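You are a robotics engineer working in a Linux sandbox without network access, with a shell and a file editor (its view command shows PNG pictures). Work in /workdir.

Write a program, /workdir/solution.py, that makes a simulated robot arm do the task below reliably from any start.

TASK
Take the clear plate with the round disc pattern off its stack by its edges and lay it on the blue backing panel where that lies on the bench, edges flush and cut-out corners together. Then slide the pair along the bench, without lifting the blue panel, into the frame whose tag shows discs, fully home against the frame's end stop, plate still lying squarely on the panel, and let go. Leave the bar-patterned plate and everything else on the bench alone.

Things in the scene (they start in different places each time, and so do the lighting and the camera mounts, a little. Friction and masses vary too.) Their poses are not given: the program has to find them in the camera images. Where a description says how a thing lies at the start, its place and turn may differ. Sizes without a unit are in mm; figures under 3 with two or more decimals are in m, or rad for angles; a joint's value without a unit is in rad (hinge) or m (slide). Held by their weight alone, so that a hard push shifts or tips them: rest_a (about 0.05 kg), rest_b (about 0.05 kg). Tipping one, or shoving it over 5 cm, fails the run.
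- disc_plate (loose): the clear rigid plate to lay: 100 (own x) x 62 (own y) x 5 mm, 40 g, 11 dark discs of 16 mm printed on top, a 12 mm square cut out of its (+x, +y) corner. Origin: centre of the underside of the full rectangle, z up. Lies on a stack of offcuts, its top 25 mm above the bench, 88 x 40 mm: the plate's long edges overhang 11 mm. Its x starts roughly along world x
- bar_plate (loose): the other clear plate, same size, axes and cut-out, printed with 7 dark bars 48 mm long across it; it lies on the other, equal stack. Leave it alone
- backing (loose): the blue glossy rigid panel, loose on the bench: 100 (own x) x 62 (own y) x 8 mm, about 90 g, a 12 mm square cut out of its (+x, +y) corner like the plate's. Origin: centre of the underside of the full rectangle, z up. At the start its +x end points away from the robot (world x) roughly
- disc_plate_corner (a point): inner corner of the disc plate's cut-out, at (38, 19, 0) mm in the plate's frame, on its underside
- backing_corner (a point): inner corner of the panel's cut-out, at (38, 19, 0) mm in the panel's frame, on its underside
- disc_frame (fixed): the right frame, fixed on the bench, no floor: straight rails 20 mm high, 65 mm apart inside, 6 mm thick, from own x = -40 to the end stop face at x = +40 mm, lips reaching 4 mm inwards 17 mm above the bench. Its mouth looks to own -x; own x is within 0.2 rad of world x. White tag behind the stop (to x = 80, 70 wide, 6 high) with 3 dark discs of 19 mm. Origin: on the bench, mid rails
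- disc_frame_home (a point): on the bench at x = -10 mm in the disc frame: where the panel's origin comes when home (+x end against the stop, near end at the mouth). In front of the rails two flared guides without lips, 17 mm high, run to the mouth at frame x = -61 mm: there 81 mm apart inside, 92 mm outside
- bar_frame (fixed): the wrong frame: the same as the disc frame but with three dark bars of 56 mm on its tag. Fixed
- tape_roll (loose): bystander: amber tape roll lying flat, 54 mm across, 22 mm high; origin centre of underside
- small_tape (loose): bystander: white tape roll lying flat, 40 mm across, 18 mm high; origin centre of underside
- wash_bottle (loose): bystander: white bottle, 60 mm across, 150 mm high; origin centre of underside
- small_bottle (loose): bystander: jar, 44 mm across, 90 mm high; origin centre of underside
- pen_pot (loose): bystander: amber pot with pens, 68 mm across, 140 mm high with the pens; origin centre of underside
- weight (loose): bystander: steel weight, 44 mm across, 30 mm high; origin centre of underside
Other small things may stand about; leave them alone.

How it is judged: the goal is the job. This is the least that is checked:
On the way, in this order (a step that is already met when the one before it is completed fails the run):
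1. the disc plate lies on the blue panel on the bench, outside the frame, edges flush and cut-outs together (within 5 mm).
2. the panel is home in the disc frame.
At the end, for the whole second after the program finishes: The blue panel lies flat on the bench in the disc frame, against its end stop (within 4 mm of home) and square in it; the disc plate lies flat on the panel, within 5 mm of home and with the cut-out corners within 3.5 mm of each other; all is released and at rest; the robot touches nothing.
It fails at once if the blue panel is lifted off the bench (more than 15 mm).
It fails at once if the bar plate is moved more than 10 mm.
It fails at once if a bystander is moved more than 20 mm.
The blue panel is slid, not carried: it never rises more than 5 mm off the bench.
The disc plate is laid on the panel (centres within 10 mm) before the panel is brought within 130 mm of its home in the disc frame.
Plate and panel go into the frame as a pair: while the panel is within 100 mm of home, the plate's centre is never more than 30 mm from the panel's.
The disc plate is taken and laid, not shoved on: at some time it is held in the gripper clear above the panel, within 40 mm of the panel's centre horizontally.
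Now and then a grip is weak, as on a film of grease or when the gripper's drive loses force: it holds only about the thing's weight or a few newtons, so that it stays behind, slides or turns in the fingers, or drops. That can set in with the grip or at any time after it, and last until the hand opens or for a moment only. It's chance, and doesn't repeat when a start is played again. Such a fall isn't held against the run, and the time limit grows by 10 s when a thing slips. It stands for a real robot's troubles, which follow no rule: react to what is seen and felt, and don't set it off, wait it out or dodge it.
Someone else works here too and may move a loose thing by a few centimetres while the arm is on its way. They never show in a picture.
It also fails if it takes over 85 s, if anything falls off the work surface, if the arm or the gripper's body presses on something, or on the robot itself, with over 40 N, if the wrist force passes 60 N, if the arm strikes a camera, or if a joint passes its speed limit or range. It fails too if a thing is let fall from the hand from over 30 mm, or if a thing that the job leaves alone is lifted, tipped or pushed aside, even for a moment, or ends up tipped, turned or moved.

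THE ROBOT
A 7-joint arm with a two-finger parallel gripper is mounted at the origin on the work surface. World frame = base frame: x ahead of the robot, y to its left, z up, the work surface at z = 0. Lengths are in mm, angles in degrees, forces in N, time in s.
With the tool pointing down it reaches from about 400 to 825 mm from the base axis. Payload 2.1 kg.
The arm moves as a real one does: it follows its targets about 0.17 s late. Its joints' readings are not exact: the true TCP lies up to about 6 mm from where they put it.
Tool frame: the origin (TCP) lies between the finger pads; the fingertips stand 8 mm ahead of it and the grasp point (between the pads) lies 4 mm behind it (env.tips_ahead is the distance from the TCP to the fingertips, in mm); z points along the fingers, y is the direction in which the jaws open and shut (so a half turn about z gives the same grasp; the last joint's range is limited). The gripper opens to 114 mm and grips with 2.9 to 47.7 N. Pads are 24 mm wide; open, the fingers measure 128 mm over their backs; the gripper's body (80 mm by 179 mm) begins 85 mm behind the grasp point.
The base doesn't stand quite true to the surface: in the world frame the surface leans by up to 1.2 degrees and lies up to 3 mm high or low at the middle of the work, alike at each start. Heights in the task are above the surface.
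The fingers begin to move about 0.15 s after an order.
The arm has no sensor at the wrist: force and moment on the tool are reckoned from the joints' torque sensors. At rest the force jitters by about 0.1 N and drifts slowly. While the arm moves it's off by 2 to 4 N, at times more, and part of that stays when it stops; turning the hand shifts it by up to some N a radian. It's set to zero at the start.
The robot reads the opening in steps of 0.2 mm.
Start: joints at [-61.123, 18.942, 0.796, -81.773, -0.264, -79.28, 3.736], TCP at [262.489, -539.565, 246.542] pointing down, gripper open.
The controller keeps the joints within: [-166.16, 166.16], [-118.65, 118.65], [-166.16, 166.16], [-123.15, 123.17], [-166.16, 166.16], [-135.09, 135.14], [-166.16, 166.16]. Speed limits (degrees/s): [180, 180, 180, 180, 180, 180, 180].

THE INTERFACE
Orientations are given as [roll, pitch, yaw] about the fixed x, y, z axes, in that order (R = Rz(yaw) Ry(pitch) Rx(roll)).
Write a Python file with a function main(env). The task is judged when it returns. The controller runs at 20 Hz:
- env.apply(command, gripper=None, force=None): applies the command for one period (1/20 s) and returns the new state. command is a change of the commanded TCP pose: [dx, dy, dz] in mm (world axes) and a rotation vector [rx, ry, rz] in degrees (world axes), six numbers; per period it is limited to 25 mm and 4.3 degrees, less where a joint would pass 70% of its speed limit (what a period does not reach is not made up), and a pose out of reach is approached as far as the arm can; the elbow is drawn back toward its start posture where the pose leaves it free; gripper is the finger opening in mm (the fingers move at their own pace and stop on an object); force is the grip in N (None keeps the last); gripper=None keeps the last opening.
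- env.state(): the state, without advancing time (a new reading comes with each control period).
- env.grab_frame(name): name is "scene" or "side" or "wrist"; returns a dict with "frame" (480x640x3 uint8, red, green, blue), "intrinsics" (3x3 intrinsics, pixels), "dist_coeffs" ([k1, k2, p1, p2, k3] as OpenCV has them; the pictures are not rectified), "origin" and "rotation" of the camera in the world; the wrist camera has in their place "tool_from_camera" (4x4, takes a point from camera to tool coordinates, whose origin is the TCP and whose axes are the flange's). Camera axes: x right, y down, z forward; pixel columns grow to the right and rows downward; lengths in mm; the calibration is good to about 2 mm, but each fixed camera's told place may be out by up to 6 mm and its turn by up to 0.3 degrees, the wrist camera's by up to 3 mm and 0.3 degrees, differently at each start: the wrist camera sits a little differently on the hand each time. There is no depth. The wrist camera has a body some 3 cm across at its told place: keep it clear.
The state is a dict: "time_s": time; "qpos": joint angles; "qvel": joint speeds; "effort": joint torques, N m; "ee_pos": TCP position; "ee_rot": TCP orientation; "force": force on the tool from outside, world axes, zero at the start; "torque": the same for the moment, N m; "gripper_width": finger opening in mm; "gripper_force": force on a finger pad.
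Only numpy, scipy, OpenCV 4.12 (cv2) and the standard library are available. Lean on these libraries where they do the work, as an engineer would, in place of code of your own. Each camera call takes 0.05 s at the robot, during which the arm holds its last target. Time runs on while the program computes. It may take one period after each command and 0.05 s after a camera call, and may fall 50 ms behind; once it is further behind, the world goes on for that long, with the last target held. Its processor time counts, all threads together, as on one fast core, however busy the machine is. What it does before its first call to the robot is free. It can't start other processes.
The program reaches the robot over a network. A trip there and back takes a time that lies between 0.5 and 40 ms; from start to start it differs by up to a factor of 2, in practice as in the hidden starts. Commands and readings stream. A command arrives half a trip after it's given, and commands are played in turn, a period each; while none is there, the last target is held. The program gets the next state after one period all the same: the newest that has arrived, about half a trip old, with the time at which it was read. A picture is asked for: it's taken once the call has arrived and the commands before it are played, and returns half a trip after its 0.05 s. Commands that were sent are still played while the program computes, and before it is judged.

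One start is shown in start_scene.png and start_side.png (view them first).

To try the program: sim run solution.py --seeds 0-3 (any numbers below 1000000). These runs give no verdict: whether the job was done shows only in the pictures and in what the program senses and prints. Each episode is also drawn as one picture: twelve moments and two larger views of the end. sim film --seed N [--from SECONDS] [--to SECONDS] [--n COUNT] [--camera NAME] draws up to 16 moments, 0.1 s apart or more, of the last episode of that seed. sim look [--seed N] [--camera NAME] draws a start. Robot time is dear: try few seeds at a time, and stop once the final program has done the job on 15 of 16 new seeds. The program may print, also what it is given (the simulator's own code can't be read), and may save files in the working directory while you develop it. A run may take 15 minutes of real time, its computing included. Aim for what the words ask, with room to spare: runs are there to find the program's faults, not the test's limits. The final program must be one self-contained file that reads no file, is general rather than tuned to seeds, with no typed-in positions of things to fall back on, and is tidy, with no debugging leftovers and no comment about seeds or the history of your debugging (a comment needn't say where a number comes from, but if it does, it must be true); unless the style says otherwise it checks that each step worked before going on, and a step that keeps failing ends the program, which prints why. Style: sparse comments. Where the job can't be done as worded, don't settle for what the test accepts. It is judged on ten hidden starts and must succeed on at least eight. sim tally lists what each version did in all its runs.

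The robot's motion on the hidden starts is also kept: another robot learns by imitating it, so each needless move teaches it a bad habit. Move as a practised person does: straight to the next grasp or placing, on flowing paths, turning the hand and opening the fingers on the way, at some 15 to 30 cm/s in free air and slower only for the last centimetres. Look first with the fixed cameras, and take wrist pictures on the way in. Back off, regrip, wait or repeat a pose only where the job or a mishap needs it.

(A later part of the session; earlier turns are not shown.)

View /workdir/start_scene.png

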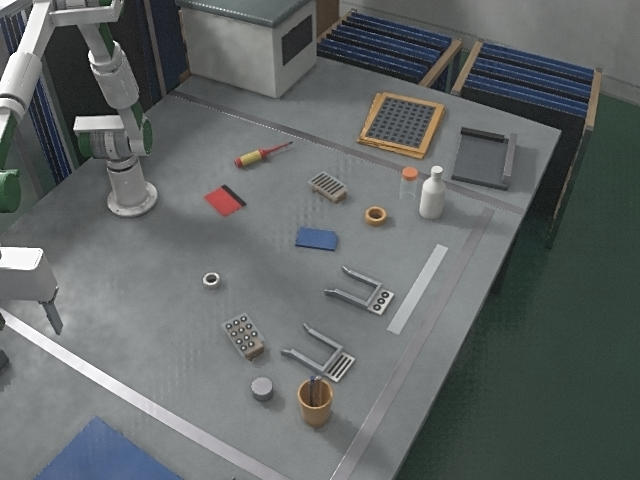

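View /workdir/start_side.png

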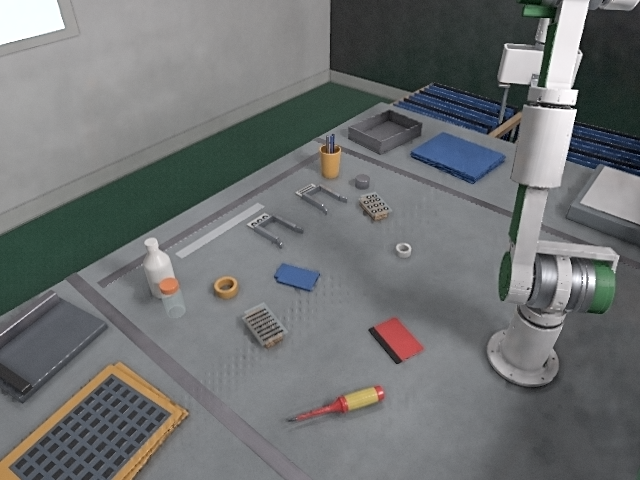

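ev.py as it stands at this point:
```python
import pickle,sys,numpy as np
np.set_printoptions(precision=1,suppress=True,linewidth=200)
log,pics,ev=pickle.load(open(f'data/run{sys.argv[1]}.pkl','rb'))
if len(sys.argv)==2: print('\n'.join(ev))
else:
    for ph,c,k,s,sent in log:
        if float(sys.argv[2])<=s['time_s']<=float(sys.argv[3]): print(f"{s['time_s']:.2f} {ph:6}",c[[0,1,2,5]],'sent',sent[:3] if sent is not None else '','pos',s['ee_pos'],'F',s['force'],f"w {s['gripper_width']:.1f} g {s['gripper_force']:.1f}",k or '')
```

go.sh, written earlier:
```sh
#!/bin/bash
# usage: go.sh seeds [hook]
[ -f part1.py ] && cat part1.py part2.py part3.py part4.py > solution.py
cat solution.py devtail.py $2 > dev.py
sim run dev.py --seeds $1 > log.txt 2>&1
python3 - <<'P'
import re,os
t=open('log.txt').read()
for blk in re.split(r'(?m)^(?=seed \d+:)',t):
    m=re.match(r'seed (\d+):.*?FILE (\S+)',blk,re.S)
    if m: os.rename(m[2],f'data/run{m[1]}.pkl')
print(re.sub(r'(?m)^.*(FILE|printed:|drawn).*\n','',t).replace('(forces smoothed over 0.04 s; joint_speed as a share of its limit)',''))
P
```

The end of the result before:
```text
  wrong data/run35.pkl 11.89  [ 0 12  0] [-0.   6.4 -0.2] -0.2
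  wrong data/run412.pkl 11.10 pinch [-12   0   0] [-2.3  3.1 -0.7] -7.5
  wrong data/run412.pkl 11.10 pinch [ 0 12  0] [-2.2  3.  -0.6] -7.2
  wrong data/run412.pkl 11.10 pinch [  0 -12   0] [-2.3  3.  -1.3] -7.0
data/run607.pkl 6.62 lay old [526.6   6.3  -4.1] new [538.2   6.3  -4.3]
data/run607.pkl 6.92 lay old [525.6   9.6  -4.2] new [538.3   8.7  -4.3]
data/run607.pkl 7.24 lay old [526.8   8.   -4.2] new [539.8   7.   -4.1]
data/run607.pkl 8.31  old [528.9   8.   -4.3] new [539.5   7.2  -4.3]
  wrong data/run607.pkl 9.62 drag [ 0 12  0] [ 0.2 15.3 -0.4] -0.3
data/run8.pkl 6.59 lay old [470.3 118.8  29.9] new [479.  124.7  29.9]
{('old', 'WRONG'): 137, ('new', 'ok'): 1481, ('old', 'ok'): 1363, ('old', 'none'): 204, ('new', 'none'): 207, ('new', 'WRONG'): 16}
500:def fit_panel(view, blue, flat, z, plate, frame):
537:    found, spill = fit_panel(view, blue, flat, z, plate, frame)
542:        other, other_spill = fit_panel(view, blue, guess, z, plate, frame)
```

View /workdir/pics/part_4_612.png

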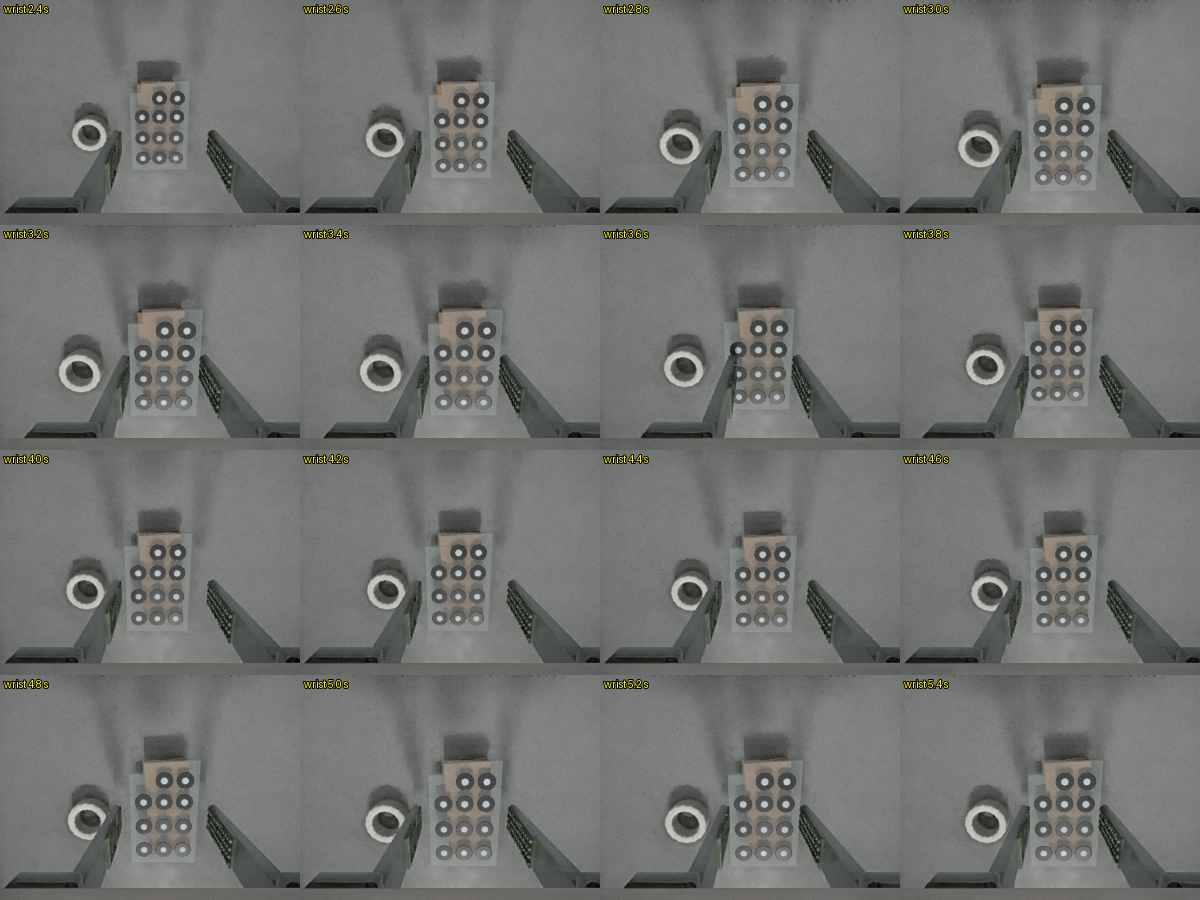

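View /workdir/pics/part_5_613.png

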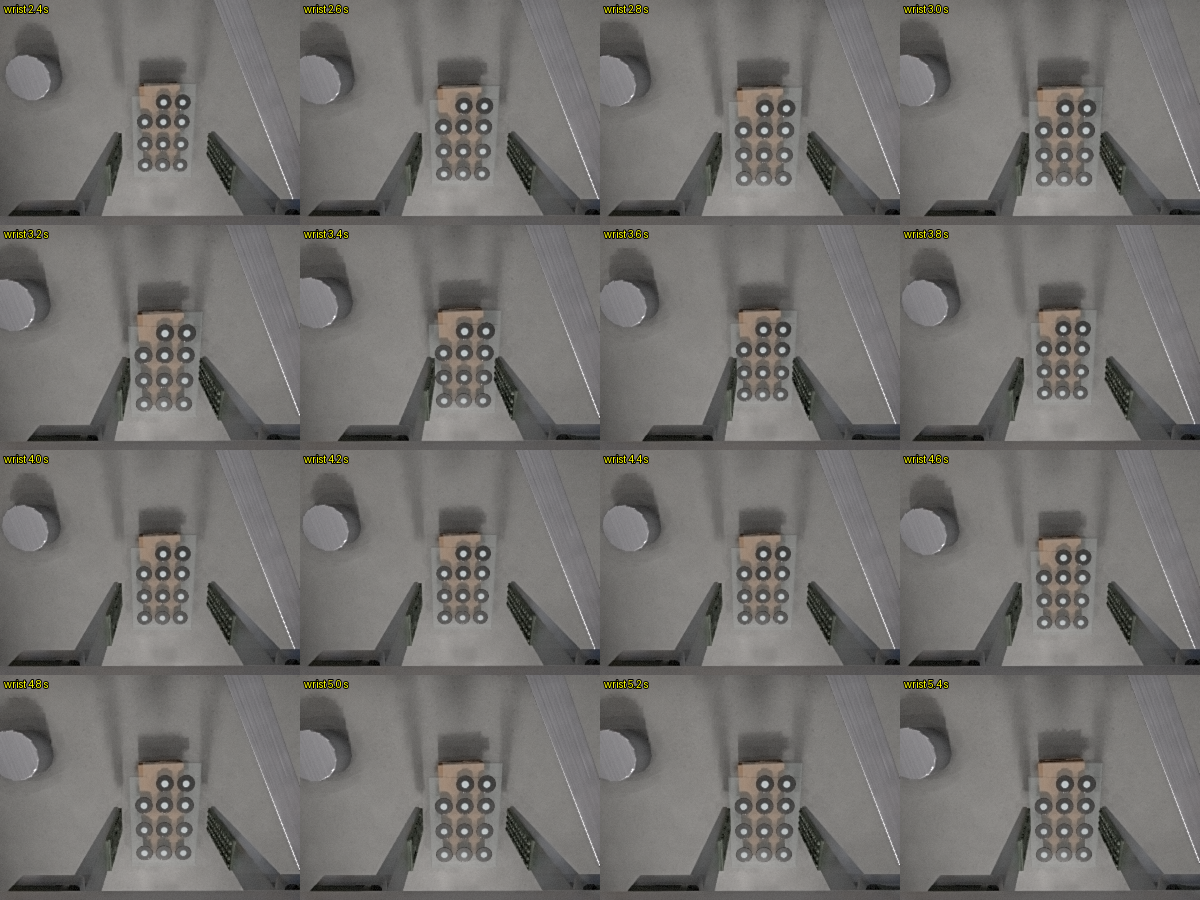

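```bash
cd /workdir && ./go.sh 607,612,613 2>&1 | grep -v tall; python3 ev.py 612 2.7 3.7; python3 ev.py 612 | head -16
```

```text
seed 607: ran (16.82 s, 0.72 s of it while the program computed)
  peaks : {'wrist_N': 7.55, 'joint_speed': 0.27}; upsets: ['backing was moved 21 mm at 2.6 s']
    done: the pair is home in the disc frame
    END t=15.3 panel [-9.8 -0.4  0.2] plate [-9.9 -0.6 -0.3] offs [array([ 2. , -7.1, -0. ]), array([20.2, -3.6, -0. ])] mount [-2.4 -2.1  0.3]
seed 612: ran (15.65 s, 0.71 s of it while the program computed)
  peaks : {'wrist_N': 9.23, 'joint_speed': 0.3}
    done: the pair is home in the disc frame
    END t=14.2 panel [-8.8 -0.9  0.5] plate [-9.3 -1.4 -0.3] offs [array([-0.4, -1.8, -0. ]), array([ 2.1, -3.7, -0. ])] mount [-2.3 -0.7 -0.7]
seed 613: ran (15.33 s, 0.72 s of it while the program computed)
  peaks : {'wrist_N': 8.8, 'joint_speed': 0.15}
    done: the pair is home in the disc frame
    END t=13.9 panel [-9.7 -0.6 -0.1] plate [-9.6 -0.3  0.1] offs [array([-7.7, -2.6, -0. ]), array([-6.9, -3.1,  0. ])] mount [-0.2 -0.9 -1.9]
3 run

2.72 take   [-0.4 -0.5 -5.  -0.1] sent [ 402.8 -226.2   70.2] pos [ 402.1 -232.    84.6] F [-0.6 -0.8  1.5] w 76.1 g 0.0 
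2.77 take   [-0.5 -0.5 -5.4 -0.1] sent [ 402.4 -226.7   65.2] pos [ 403.2 -229.2   79.6] F [0.7 0.9 0.2] w 76.1 g 0.0 
2.82 take   [-0.3 -0.3 -5.5 -0.1] sent [ 401.9 -227.3   59.8] pos [ 403.7 -227.8   74.1] F [0.5 0.3 0.5] w 76.1 g 0.0 
2.87 take   [-0.1 -0.1 -5.3 -0. ] sent [ 401.6 -227.6   54.3] pos [ 403.3 -227.4   68.5] F [-0.4  0.5  1.4] w 76.1 g 0.0 
2.98 take   [ 0.2  0.5 -9.9  0.1] sent [ 401.5 -227.7   49. ] pos [ 401.9 -227.5   56.3] F [-0.4 -0.6  0.4] w 76.1 g 0.0 
3.03 take   [ 0.2  0.6 -2.9  0.1] sent [ 401.7 -227.2   39.1] pos [ 401.5 -227.8   52.4] F [-0.2 -0.4  1.2] w 76.1 g 0.0 
3.08 take   [ 0.2  0.6 -2.   0.1] sent [ 401.9 -226.6   36.2] pos [ 401.8 -227.9   47.7] F [ 0.5 -0.2  0.9] w 76.1 g 0.0 
3.13 take   [ 0.1  0.3 -1.1  0. ] sent [ 402.1 -226.    34.2] pos [ 401.8 -227.7   43.1] F [-0.2 -0.1  1. ] w 76.1 g 0.0 
3.18 take   [ 0.   0.1 -0.4  0. ] sent [ 402.2 -225.7   33.1] pos [ 401.5 -227.5   39.5] F [-0.7 -0.4  0.9] w 76.1 g 0.0 
3.23 take   [ 0.  0. -0.  0.] sent [ 402.3 -225.7   32.8] pos [ 401.4 -227.3   36.8] F [-0.6 -0.4  0.6] w 76.1 g 0.0 
3.28 grip   [0. 0. 0. 0.] sent [ 402.3 -225.7   32.7] pos [ 401.4 -227.3   35.1] F [-0.5 -0.8  0.7] w 76.1 g 0.0 {'gripper': 48.0, 'force': 20.0}
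3.33 grip   [0. 0. 0. 0.] sent [ 402.3 -225.7   32.7] pos [ 401.5 -227.1   34.1] F [-0.2 -0.8  0.6] w 76.1 g 0.0 
3.38 grip   [0. 0. 0. 0.] sent [ 402.3 -225.7   32.7] pos [ 401.7 -226.7   33.5] F [-0.1 -0.6  0.7] w 76.1 g 0.0 
3.43 grip   [0. 0. 0. 0.] sent [ 402.3 -225.7   32.7] pos [ 401.6 -226.3   33. ] F [ 0.3 -0.2  1. ] w 74.5 g 0.0 
3.48 grip   [0. 0. 0. 0.] sent [ 402.3 -225.7   32.7] pos [ 401.4 -226.    32.7] F [-0.1 -0.3  1.2] w 69.6 g 0.0 
3.53 grip   [0. 0. 0. 0.] sent [ 402.3 -225.7   32.7] pos [ 401.2 -225.6   32.4] F [-0.2  0.1  0.9] w 63.4 g 0.0 
3.58 grip   [0. 0. 0. 0.] sent [ 402.3 -225.7   32.7] pos [ 401.1 -225.6   32.3] F [-0.2 -0.3  3.3] w 61.4 g 20.0 
3.63 lay    [0.  0.  0.2 0. ] sent [ 402.3 -225.7   32.7] pos [ 401.1 -225.6   32.3] F [-0.3 -0.8  2.8] w 61.4 g 20.0 
3.68 lay    [0.  0.  1.1 0. ] sent [ 402.3 -225.7   32.9] pos [ 401.1 -225.6   32.3] F [-0.3 -0.8  2.1] w 61.4 g 20.0 
0.00 == __init__
0.84 == take
0.84   choose_grasp (0, 0) 
2.31   look True [ 403.1 -225.8   22.3   -0.8    0.5    6.1] hand [ 366.7 -307.8  129.3   -0.    -0.1  -11.3]
2.62   look True [ 401.5 -227.7   22.5   -0.4    0.4    5.8] hand [ 389.9 -249.2   97.8   -0.     0.2    1.4]
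2.93   look True [ 402.3 -225.7   21.5    0.2    0.4    6. ] hand [ 403.1 -227.5   66.9   -0.1   -0.1    5.7]
3.23 == grip
3.58 == lay
5.35   look True [449.8  13.5  51.7  -0.    0.2 -14. ] hand [448.5  13.5  62.6   0.   -0.1 -14.1]
5.35   see_panel True [466.9  94.7 -20.8] z -5.0 misfit 87.8 inframe [-168.   128.2  -22.8]
5.67   look True [461.8  73.5  50.4  -0.1   0.2 -19.7] hand [460.4  73.8  61.1  -0.1  -0.  -19.8]
5.67   see_panel True [466.5  94.2 -21. ] z -4.4 misfit 46.8 inframe [-168.3  127.6  -23. ]
5.98   look True [469.   95.4  33.7   0.2  -0.  -21. ] hand [467.7  95.7  44.4   0.2  -0.3 -21.1]
5.98   see_panel True [466.6  94.  -20.8] z -2.6 misfit 28.3 inframe [-168.3  127.5  -22.8]
6.23 == feel
6.95   look True [465.8  93.8   4.5   0.1   0.3 -21. ] hand [464.5  94.1  15.2  -0.1   0.1 -21. ]
```

```bash
cd /workdir && md5sum solution.py; for r in 700-703 704-707 708-711 712-715; do sim run solution.py --seeds $r | sed 's/(forces smoothed.*limit)//' | grep -v -e drawn -e printed; done; sim tally | tail -1
```

```text
10a338894c6793cffb0c7fd4f6219ff0  solution.py
seed 700: ran (14.5 s, 0.28 s of it while the program computed)
  peaks : {'wrist_N': 8.71, 'joint_speed': 0.16}; upsets: ['backing was moved 31 mm at 1.9 s']
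    done: the pair is home in the disc frame
seed 701: ran (15.17 s, 0.32 s of it while the program computed)
  peaks : {'wrist_N': 8.54, 'joint_speed': 0.46}; upsets: ['backing was moved 23 mm at 2.3 s']
    13.5 s: the pair is not flush and home after the push
    done: the pair is home in the disc frame
seed 702: ran (16.72 s, 0.83 s of it while the program computed)
  peaks : {'wrist_N': 7.95, 'joint_speed': 0.19}
    done: the pair is home in the disc frame
seed 703: ran (14.42 s, 0.28 s of it while the program computed)
  peaks : {'wrist_N': 9.24, 'joint_speed': 0.27}
    done: the pair is home in the disc frame
4 run
seed 704: ran (16.32 s, 0.78 s of it while the program computed)
  peaks : {'wrist_N': 7.8, 'joint_speed': 0.19}; upsets: ['backing was moved 15 mm at 5.3 s']
    done: the pair is home in the disc frame
seed 705: ran (17.32 s, 0.83 s of it while the program computed)
  peaks : {'wrist_N': 9.36, 'joint_speed': 0.29}; upsets: ['backing was moved 32 mm at 2.7 s']
    done: the pair is home in the disc frame
seed 706: ran (16.15 s, 1.04 s of it while the program computed)
  peaks : {'wrist_N': 8.31, 'joint_speed': 0.17}
    done: the pair is home in the disc frame
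seed 707: ran (16.31 s, 0.77 s of it while the program computed)
  peaks : {'wrist_N': 8.82, 'joint_speed': 0.23}
    done: the pair is home in the disc frame
4 run
seed 708: ran (15.73 s, 0.28 s of it while the program computed)
  peaks : {'wrist_N': 9.4, 'joint_speed': 0.41}
    done: the pair is home in the disc frame
seed 709: ran (18.12 s, 0.43 s of it while the program computed)
  peaks : {'wrist_N': 8.8, 'joint_speed': 0.27}; upsets: ['backing was moved 29 mm at 2.4 s']
    done: the pair is home in the disc frame
seed 710: ran (20.58 s, 0.96 s of it while the program computed)
  peaks : {'wrist_N': 11.71, 'joint_speed': 0.18}
    done: the pair is home in the disc frame
seed 711: ran (18.27 s, 0.99 s of it while the program computed)
  peaks : {'wrist_N': 8.23, 'joint_speed': 0.18}; upsets: ['backing was moved 17 mm at 2.5 s']
    done: the pair is home in the disc frame
4 run
seed 712: ran (15.25 s, 0.85 s of it while the program computed)
  peaks : {'wrist_N': 9.81, 'joint_speed': 0.55}; upsets: ['backing was moved 18 mm at 3.3 s']
    done: the pair is home in the disc frame
seed 713: ran (16.9 s, 0.7 s of it while the program computed)
  peaks : {'wrist_N': 9.86, 'joint_speed': 0.15}; upsets: ['backing was moved 25 mm at 5.4 s']
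    done: the pair is home in the disc frame
seed 714: ran (15.56 s, 0.32 s of it while the program computed)
  peaks : {'wrist_N': 7.49, 'joint_speed': 0.32}
    done: the pair is home in the disc frame
seed 715: ran (16.26 s, 0.38 s of it while the program computed)
  peaks : {'wrist_N': 9.82, 'joint_speed': 0.21}; upsets: ['backing was moved 33 mm at 4.9 s']
    done: the pair is home in the disc frame
4 run
version 37, solution.py as it stands: 16 runs, on seeds 700-715; peak wrist force 12 N, highest fall 0 mm, largest shift of a thing to be left alone 0 mm
```

```bash
cd /workdir && python3 - <<'P'
import cv2,glob,numpy as np,os
I=[]
for n in range(700,716):
    f=max(glob.glob(f'pics/film_*_{n}.png'),key=os.path.getmtime); im=cv2.imread(f)[675:675+330,110:530].copy()
    cv2.putText(im,str(n),(5,320),0,.8,(0,255,255),2); I.append(im)
cv2.imwrite('m.png',np.vstack([np.hstack(I[i:i+4]) for i in range(0,16,4)]))
P
sim film --seed 701 --from 11.6 --to 15.1 --n 16 --camera wrist
```

View /workdir/m.png

```text
picture: /workdir/pics/part_6_701.png
```

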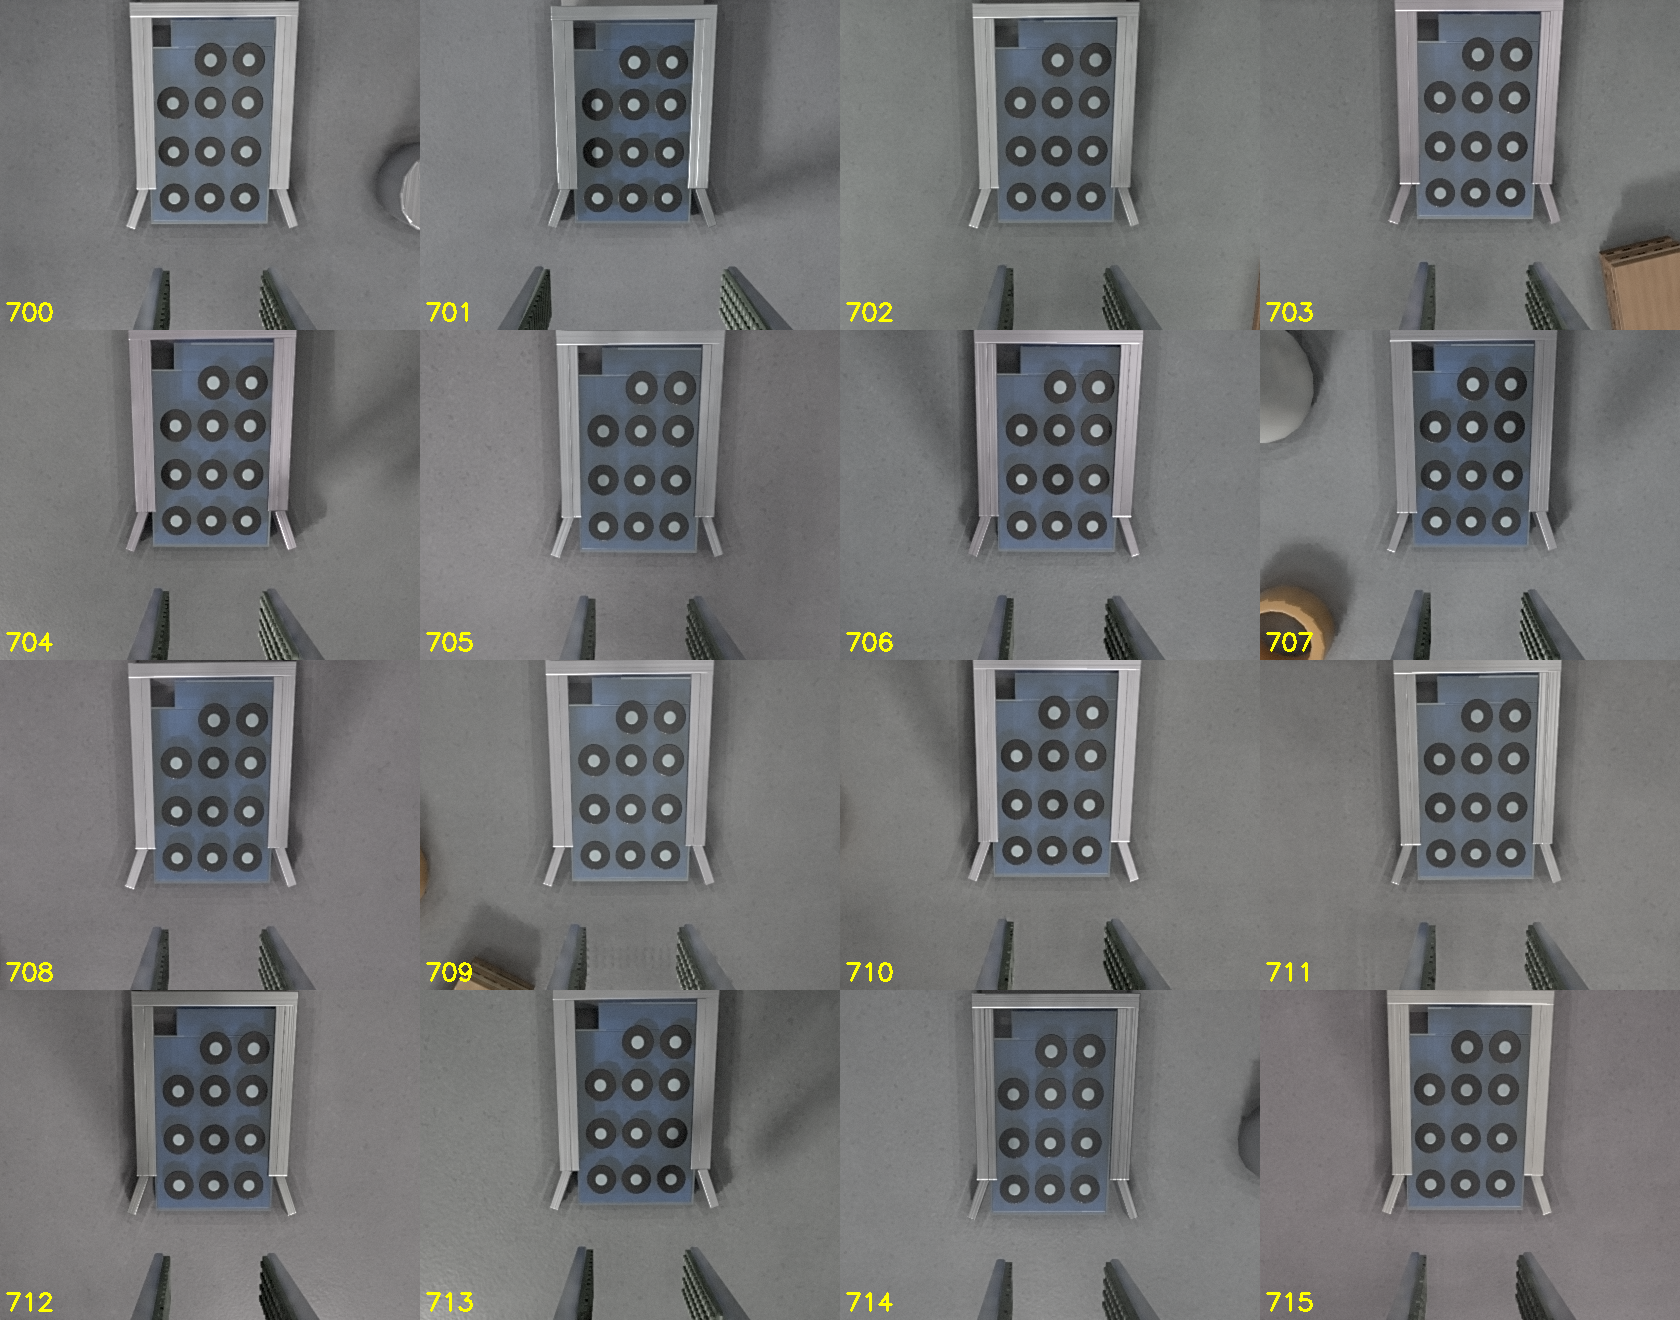

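View /workdir/pics/part_6_701.png

```bash
cd /workdir && python3 - <<'P'
import cv2,glob,numpy as np,os
I=[]
for n in range(700,716):
    f=max(glob.glob(f'pics/film_*_{n}.png'),key=os.path.getmtime); im=cv2.imread(f)[675+60:675+390,600:1050].copy()
    cv2.putText(im,str(n),(5,320),0,.8,(0,255,255),2); I.append(im)
cv2.imwrite('m2.png',np.vstack([np.hstack(I[i:i+4]) for i in range(0,16,4)]))
P
md5sum solution.py; grep -n -i -E 'seed|debug|open\(|pickle|todo' solution.py; python3 -m pyflakes solution.py 2>&1 | head
```

View /workdir/m2.png

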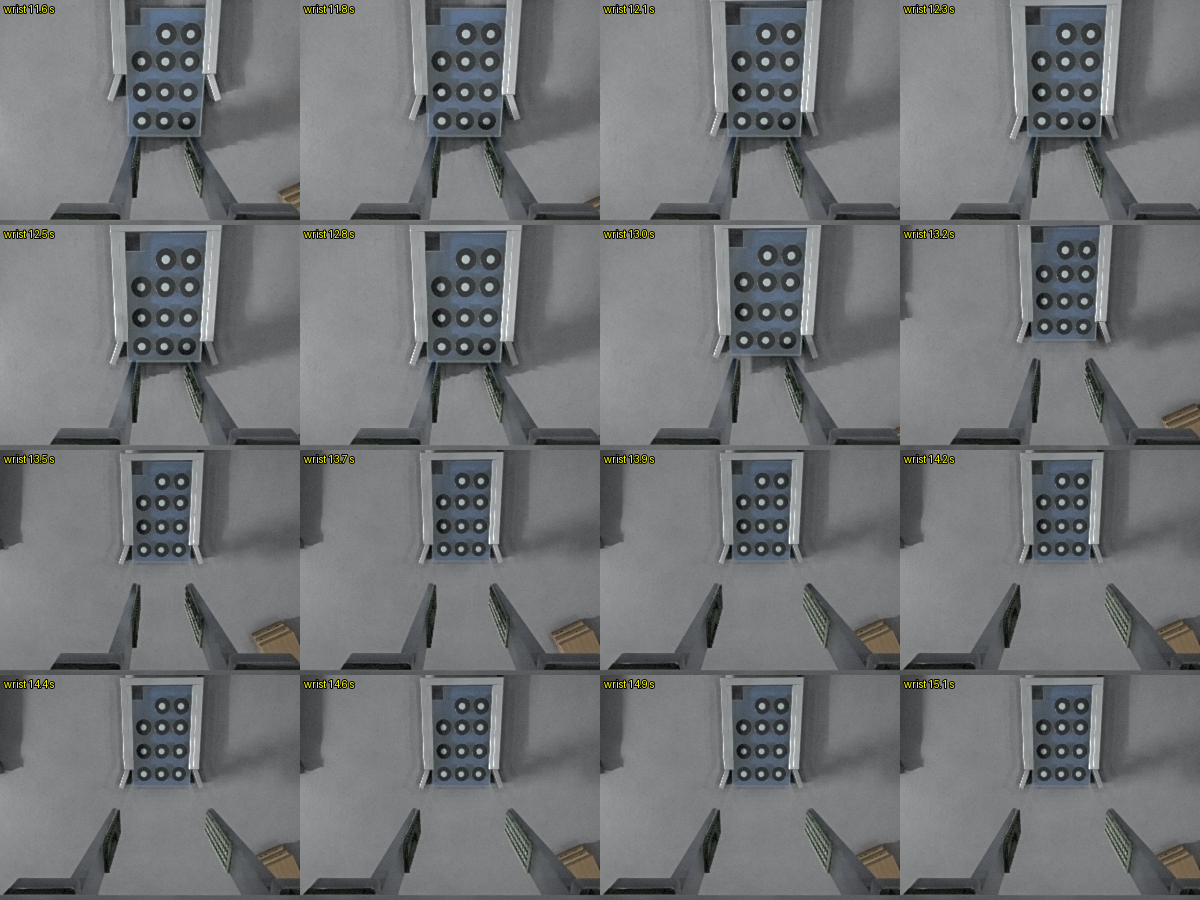

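```text
10a338894c6793cffb0c7fd4f6219ff0  solution.py
```

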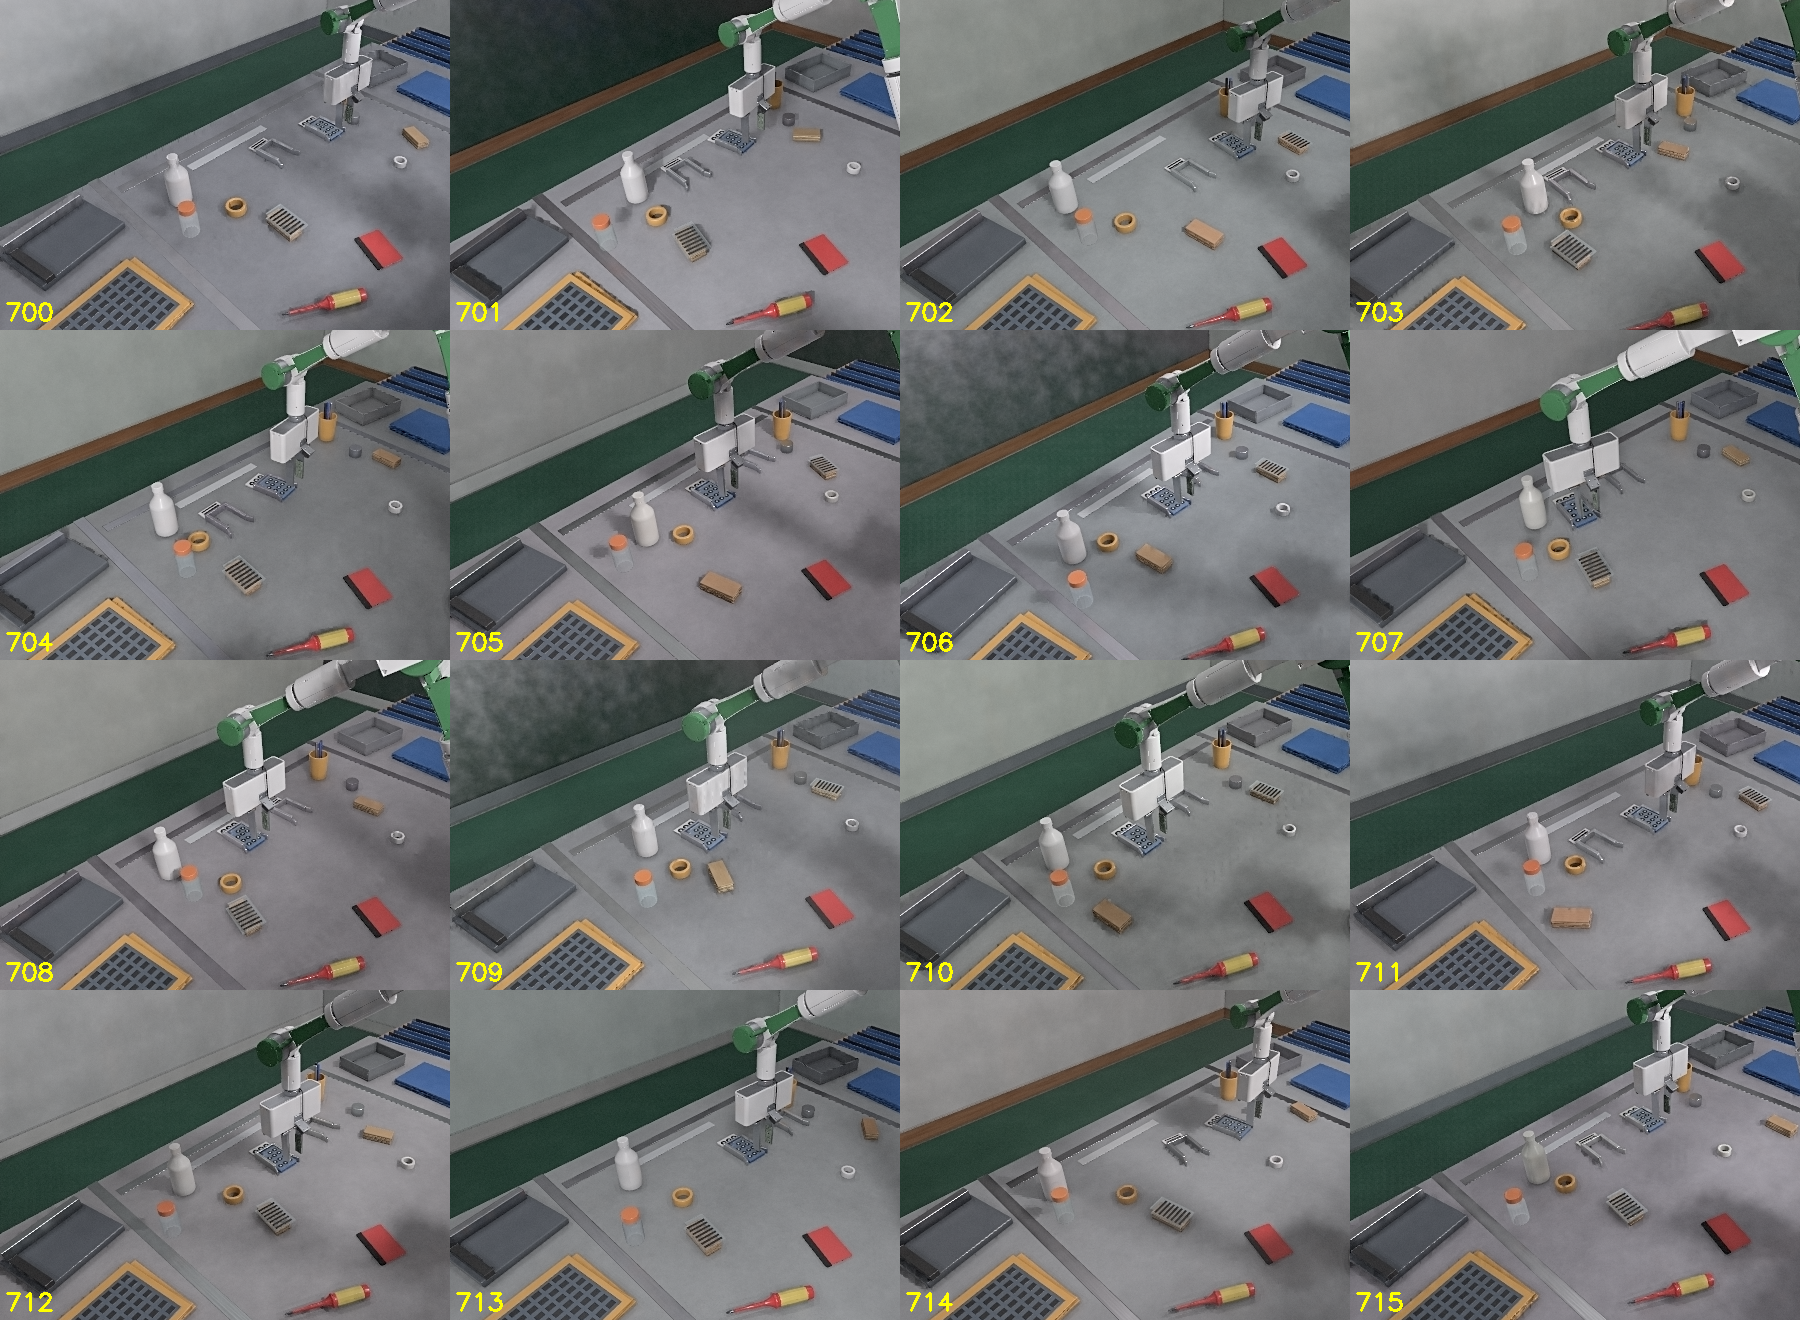

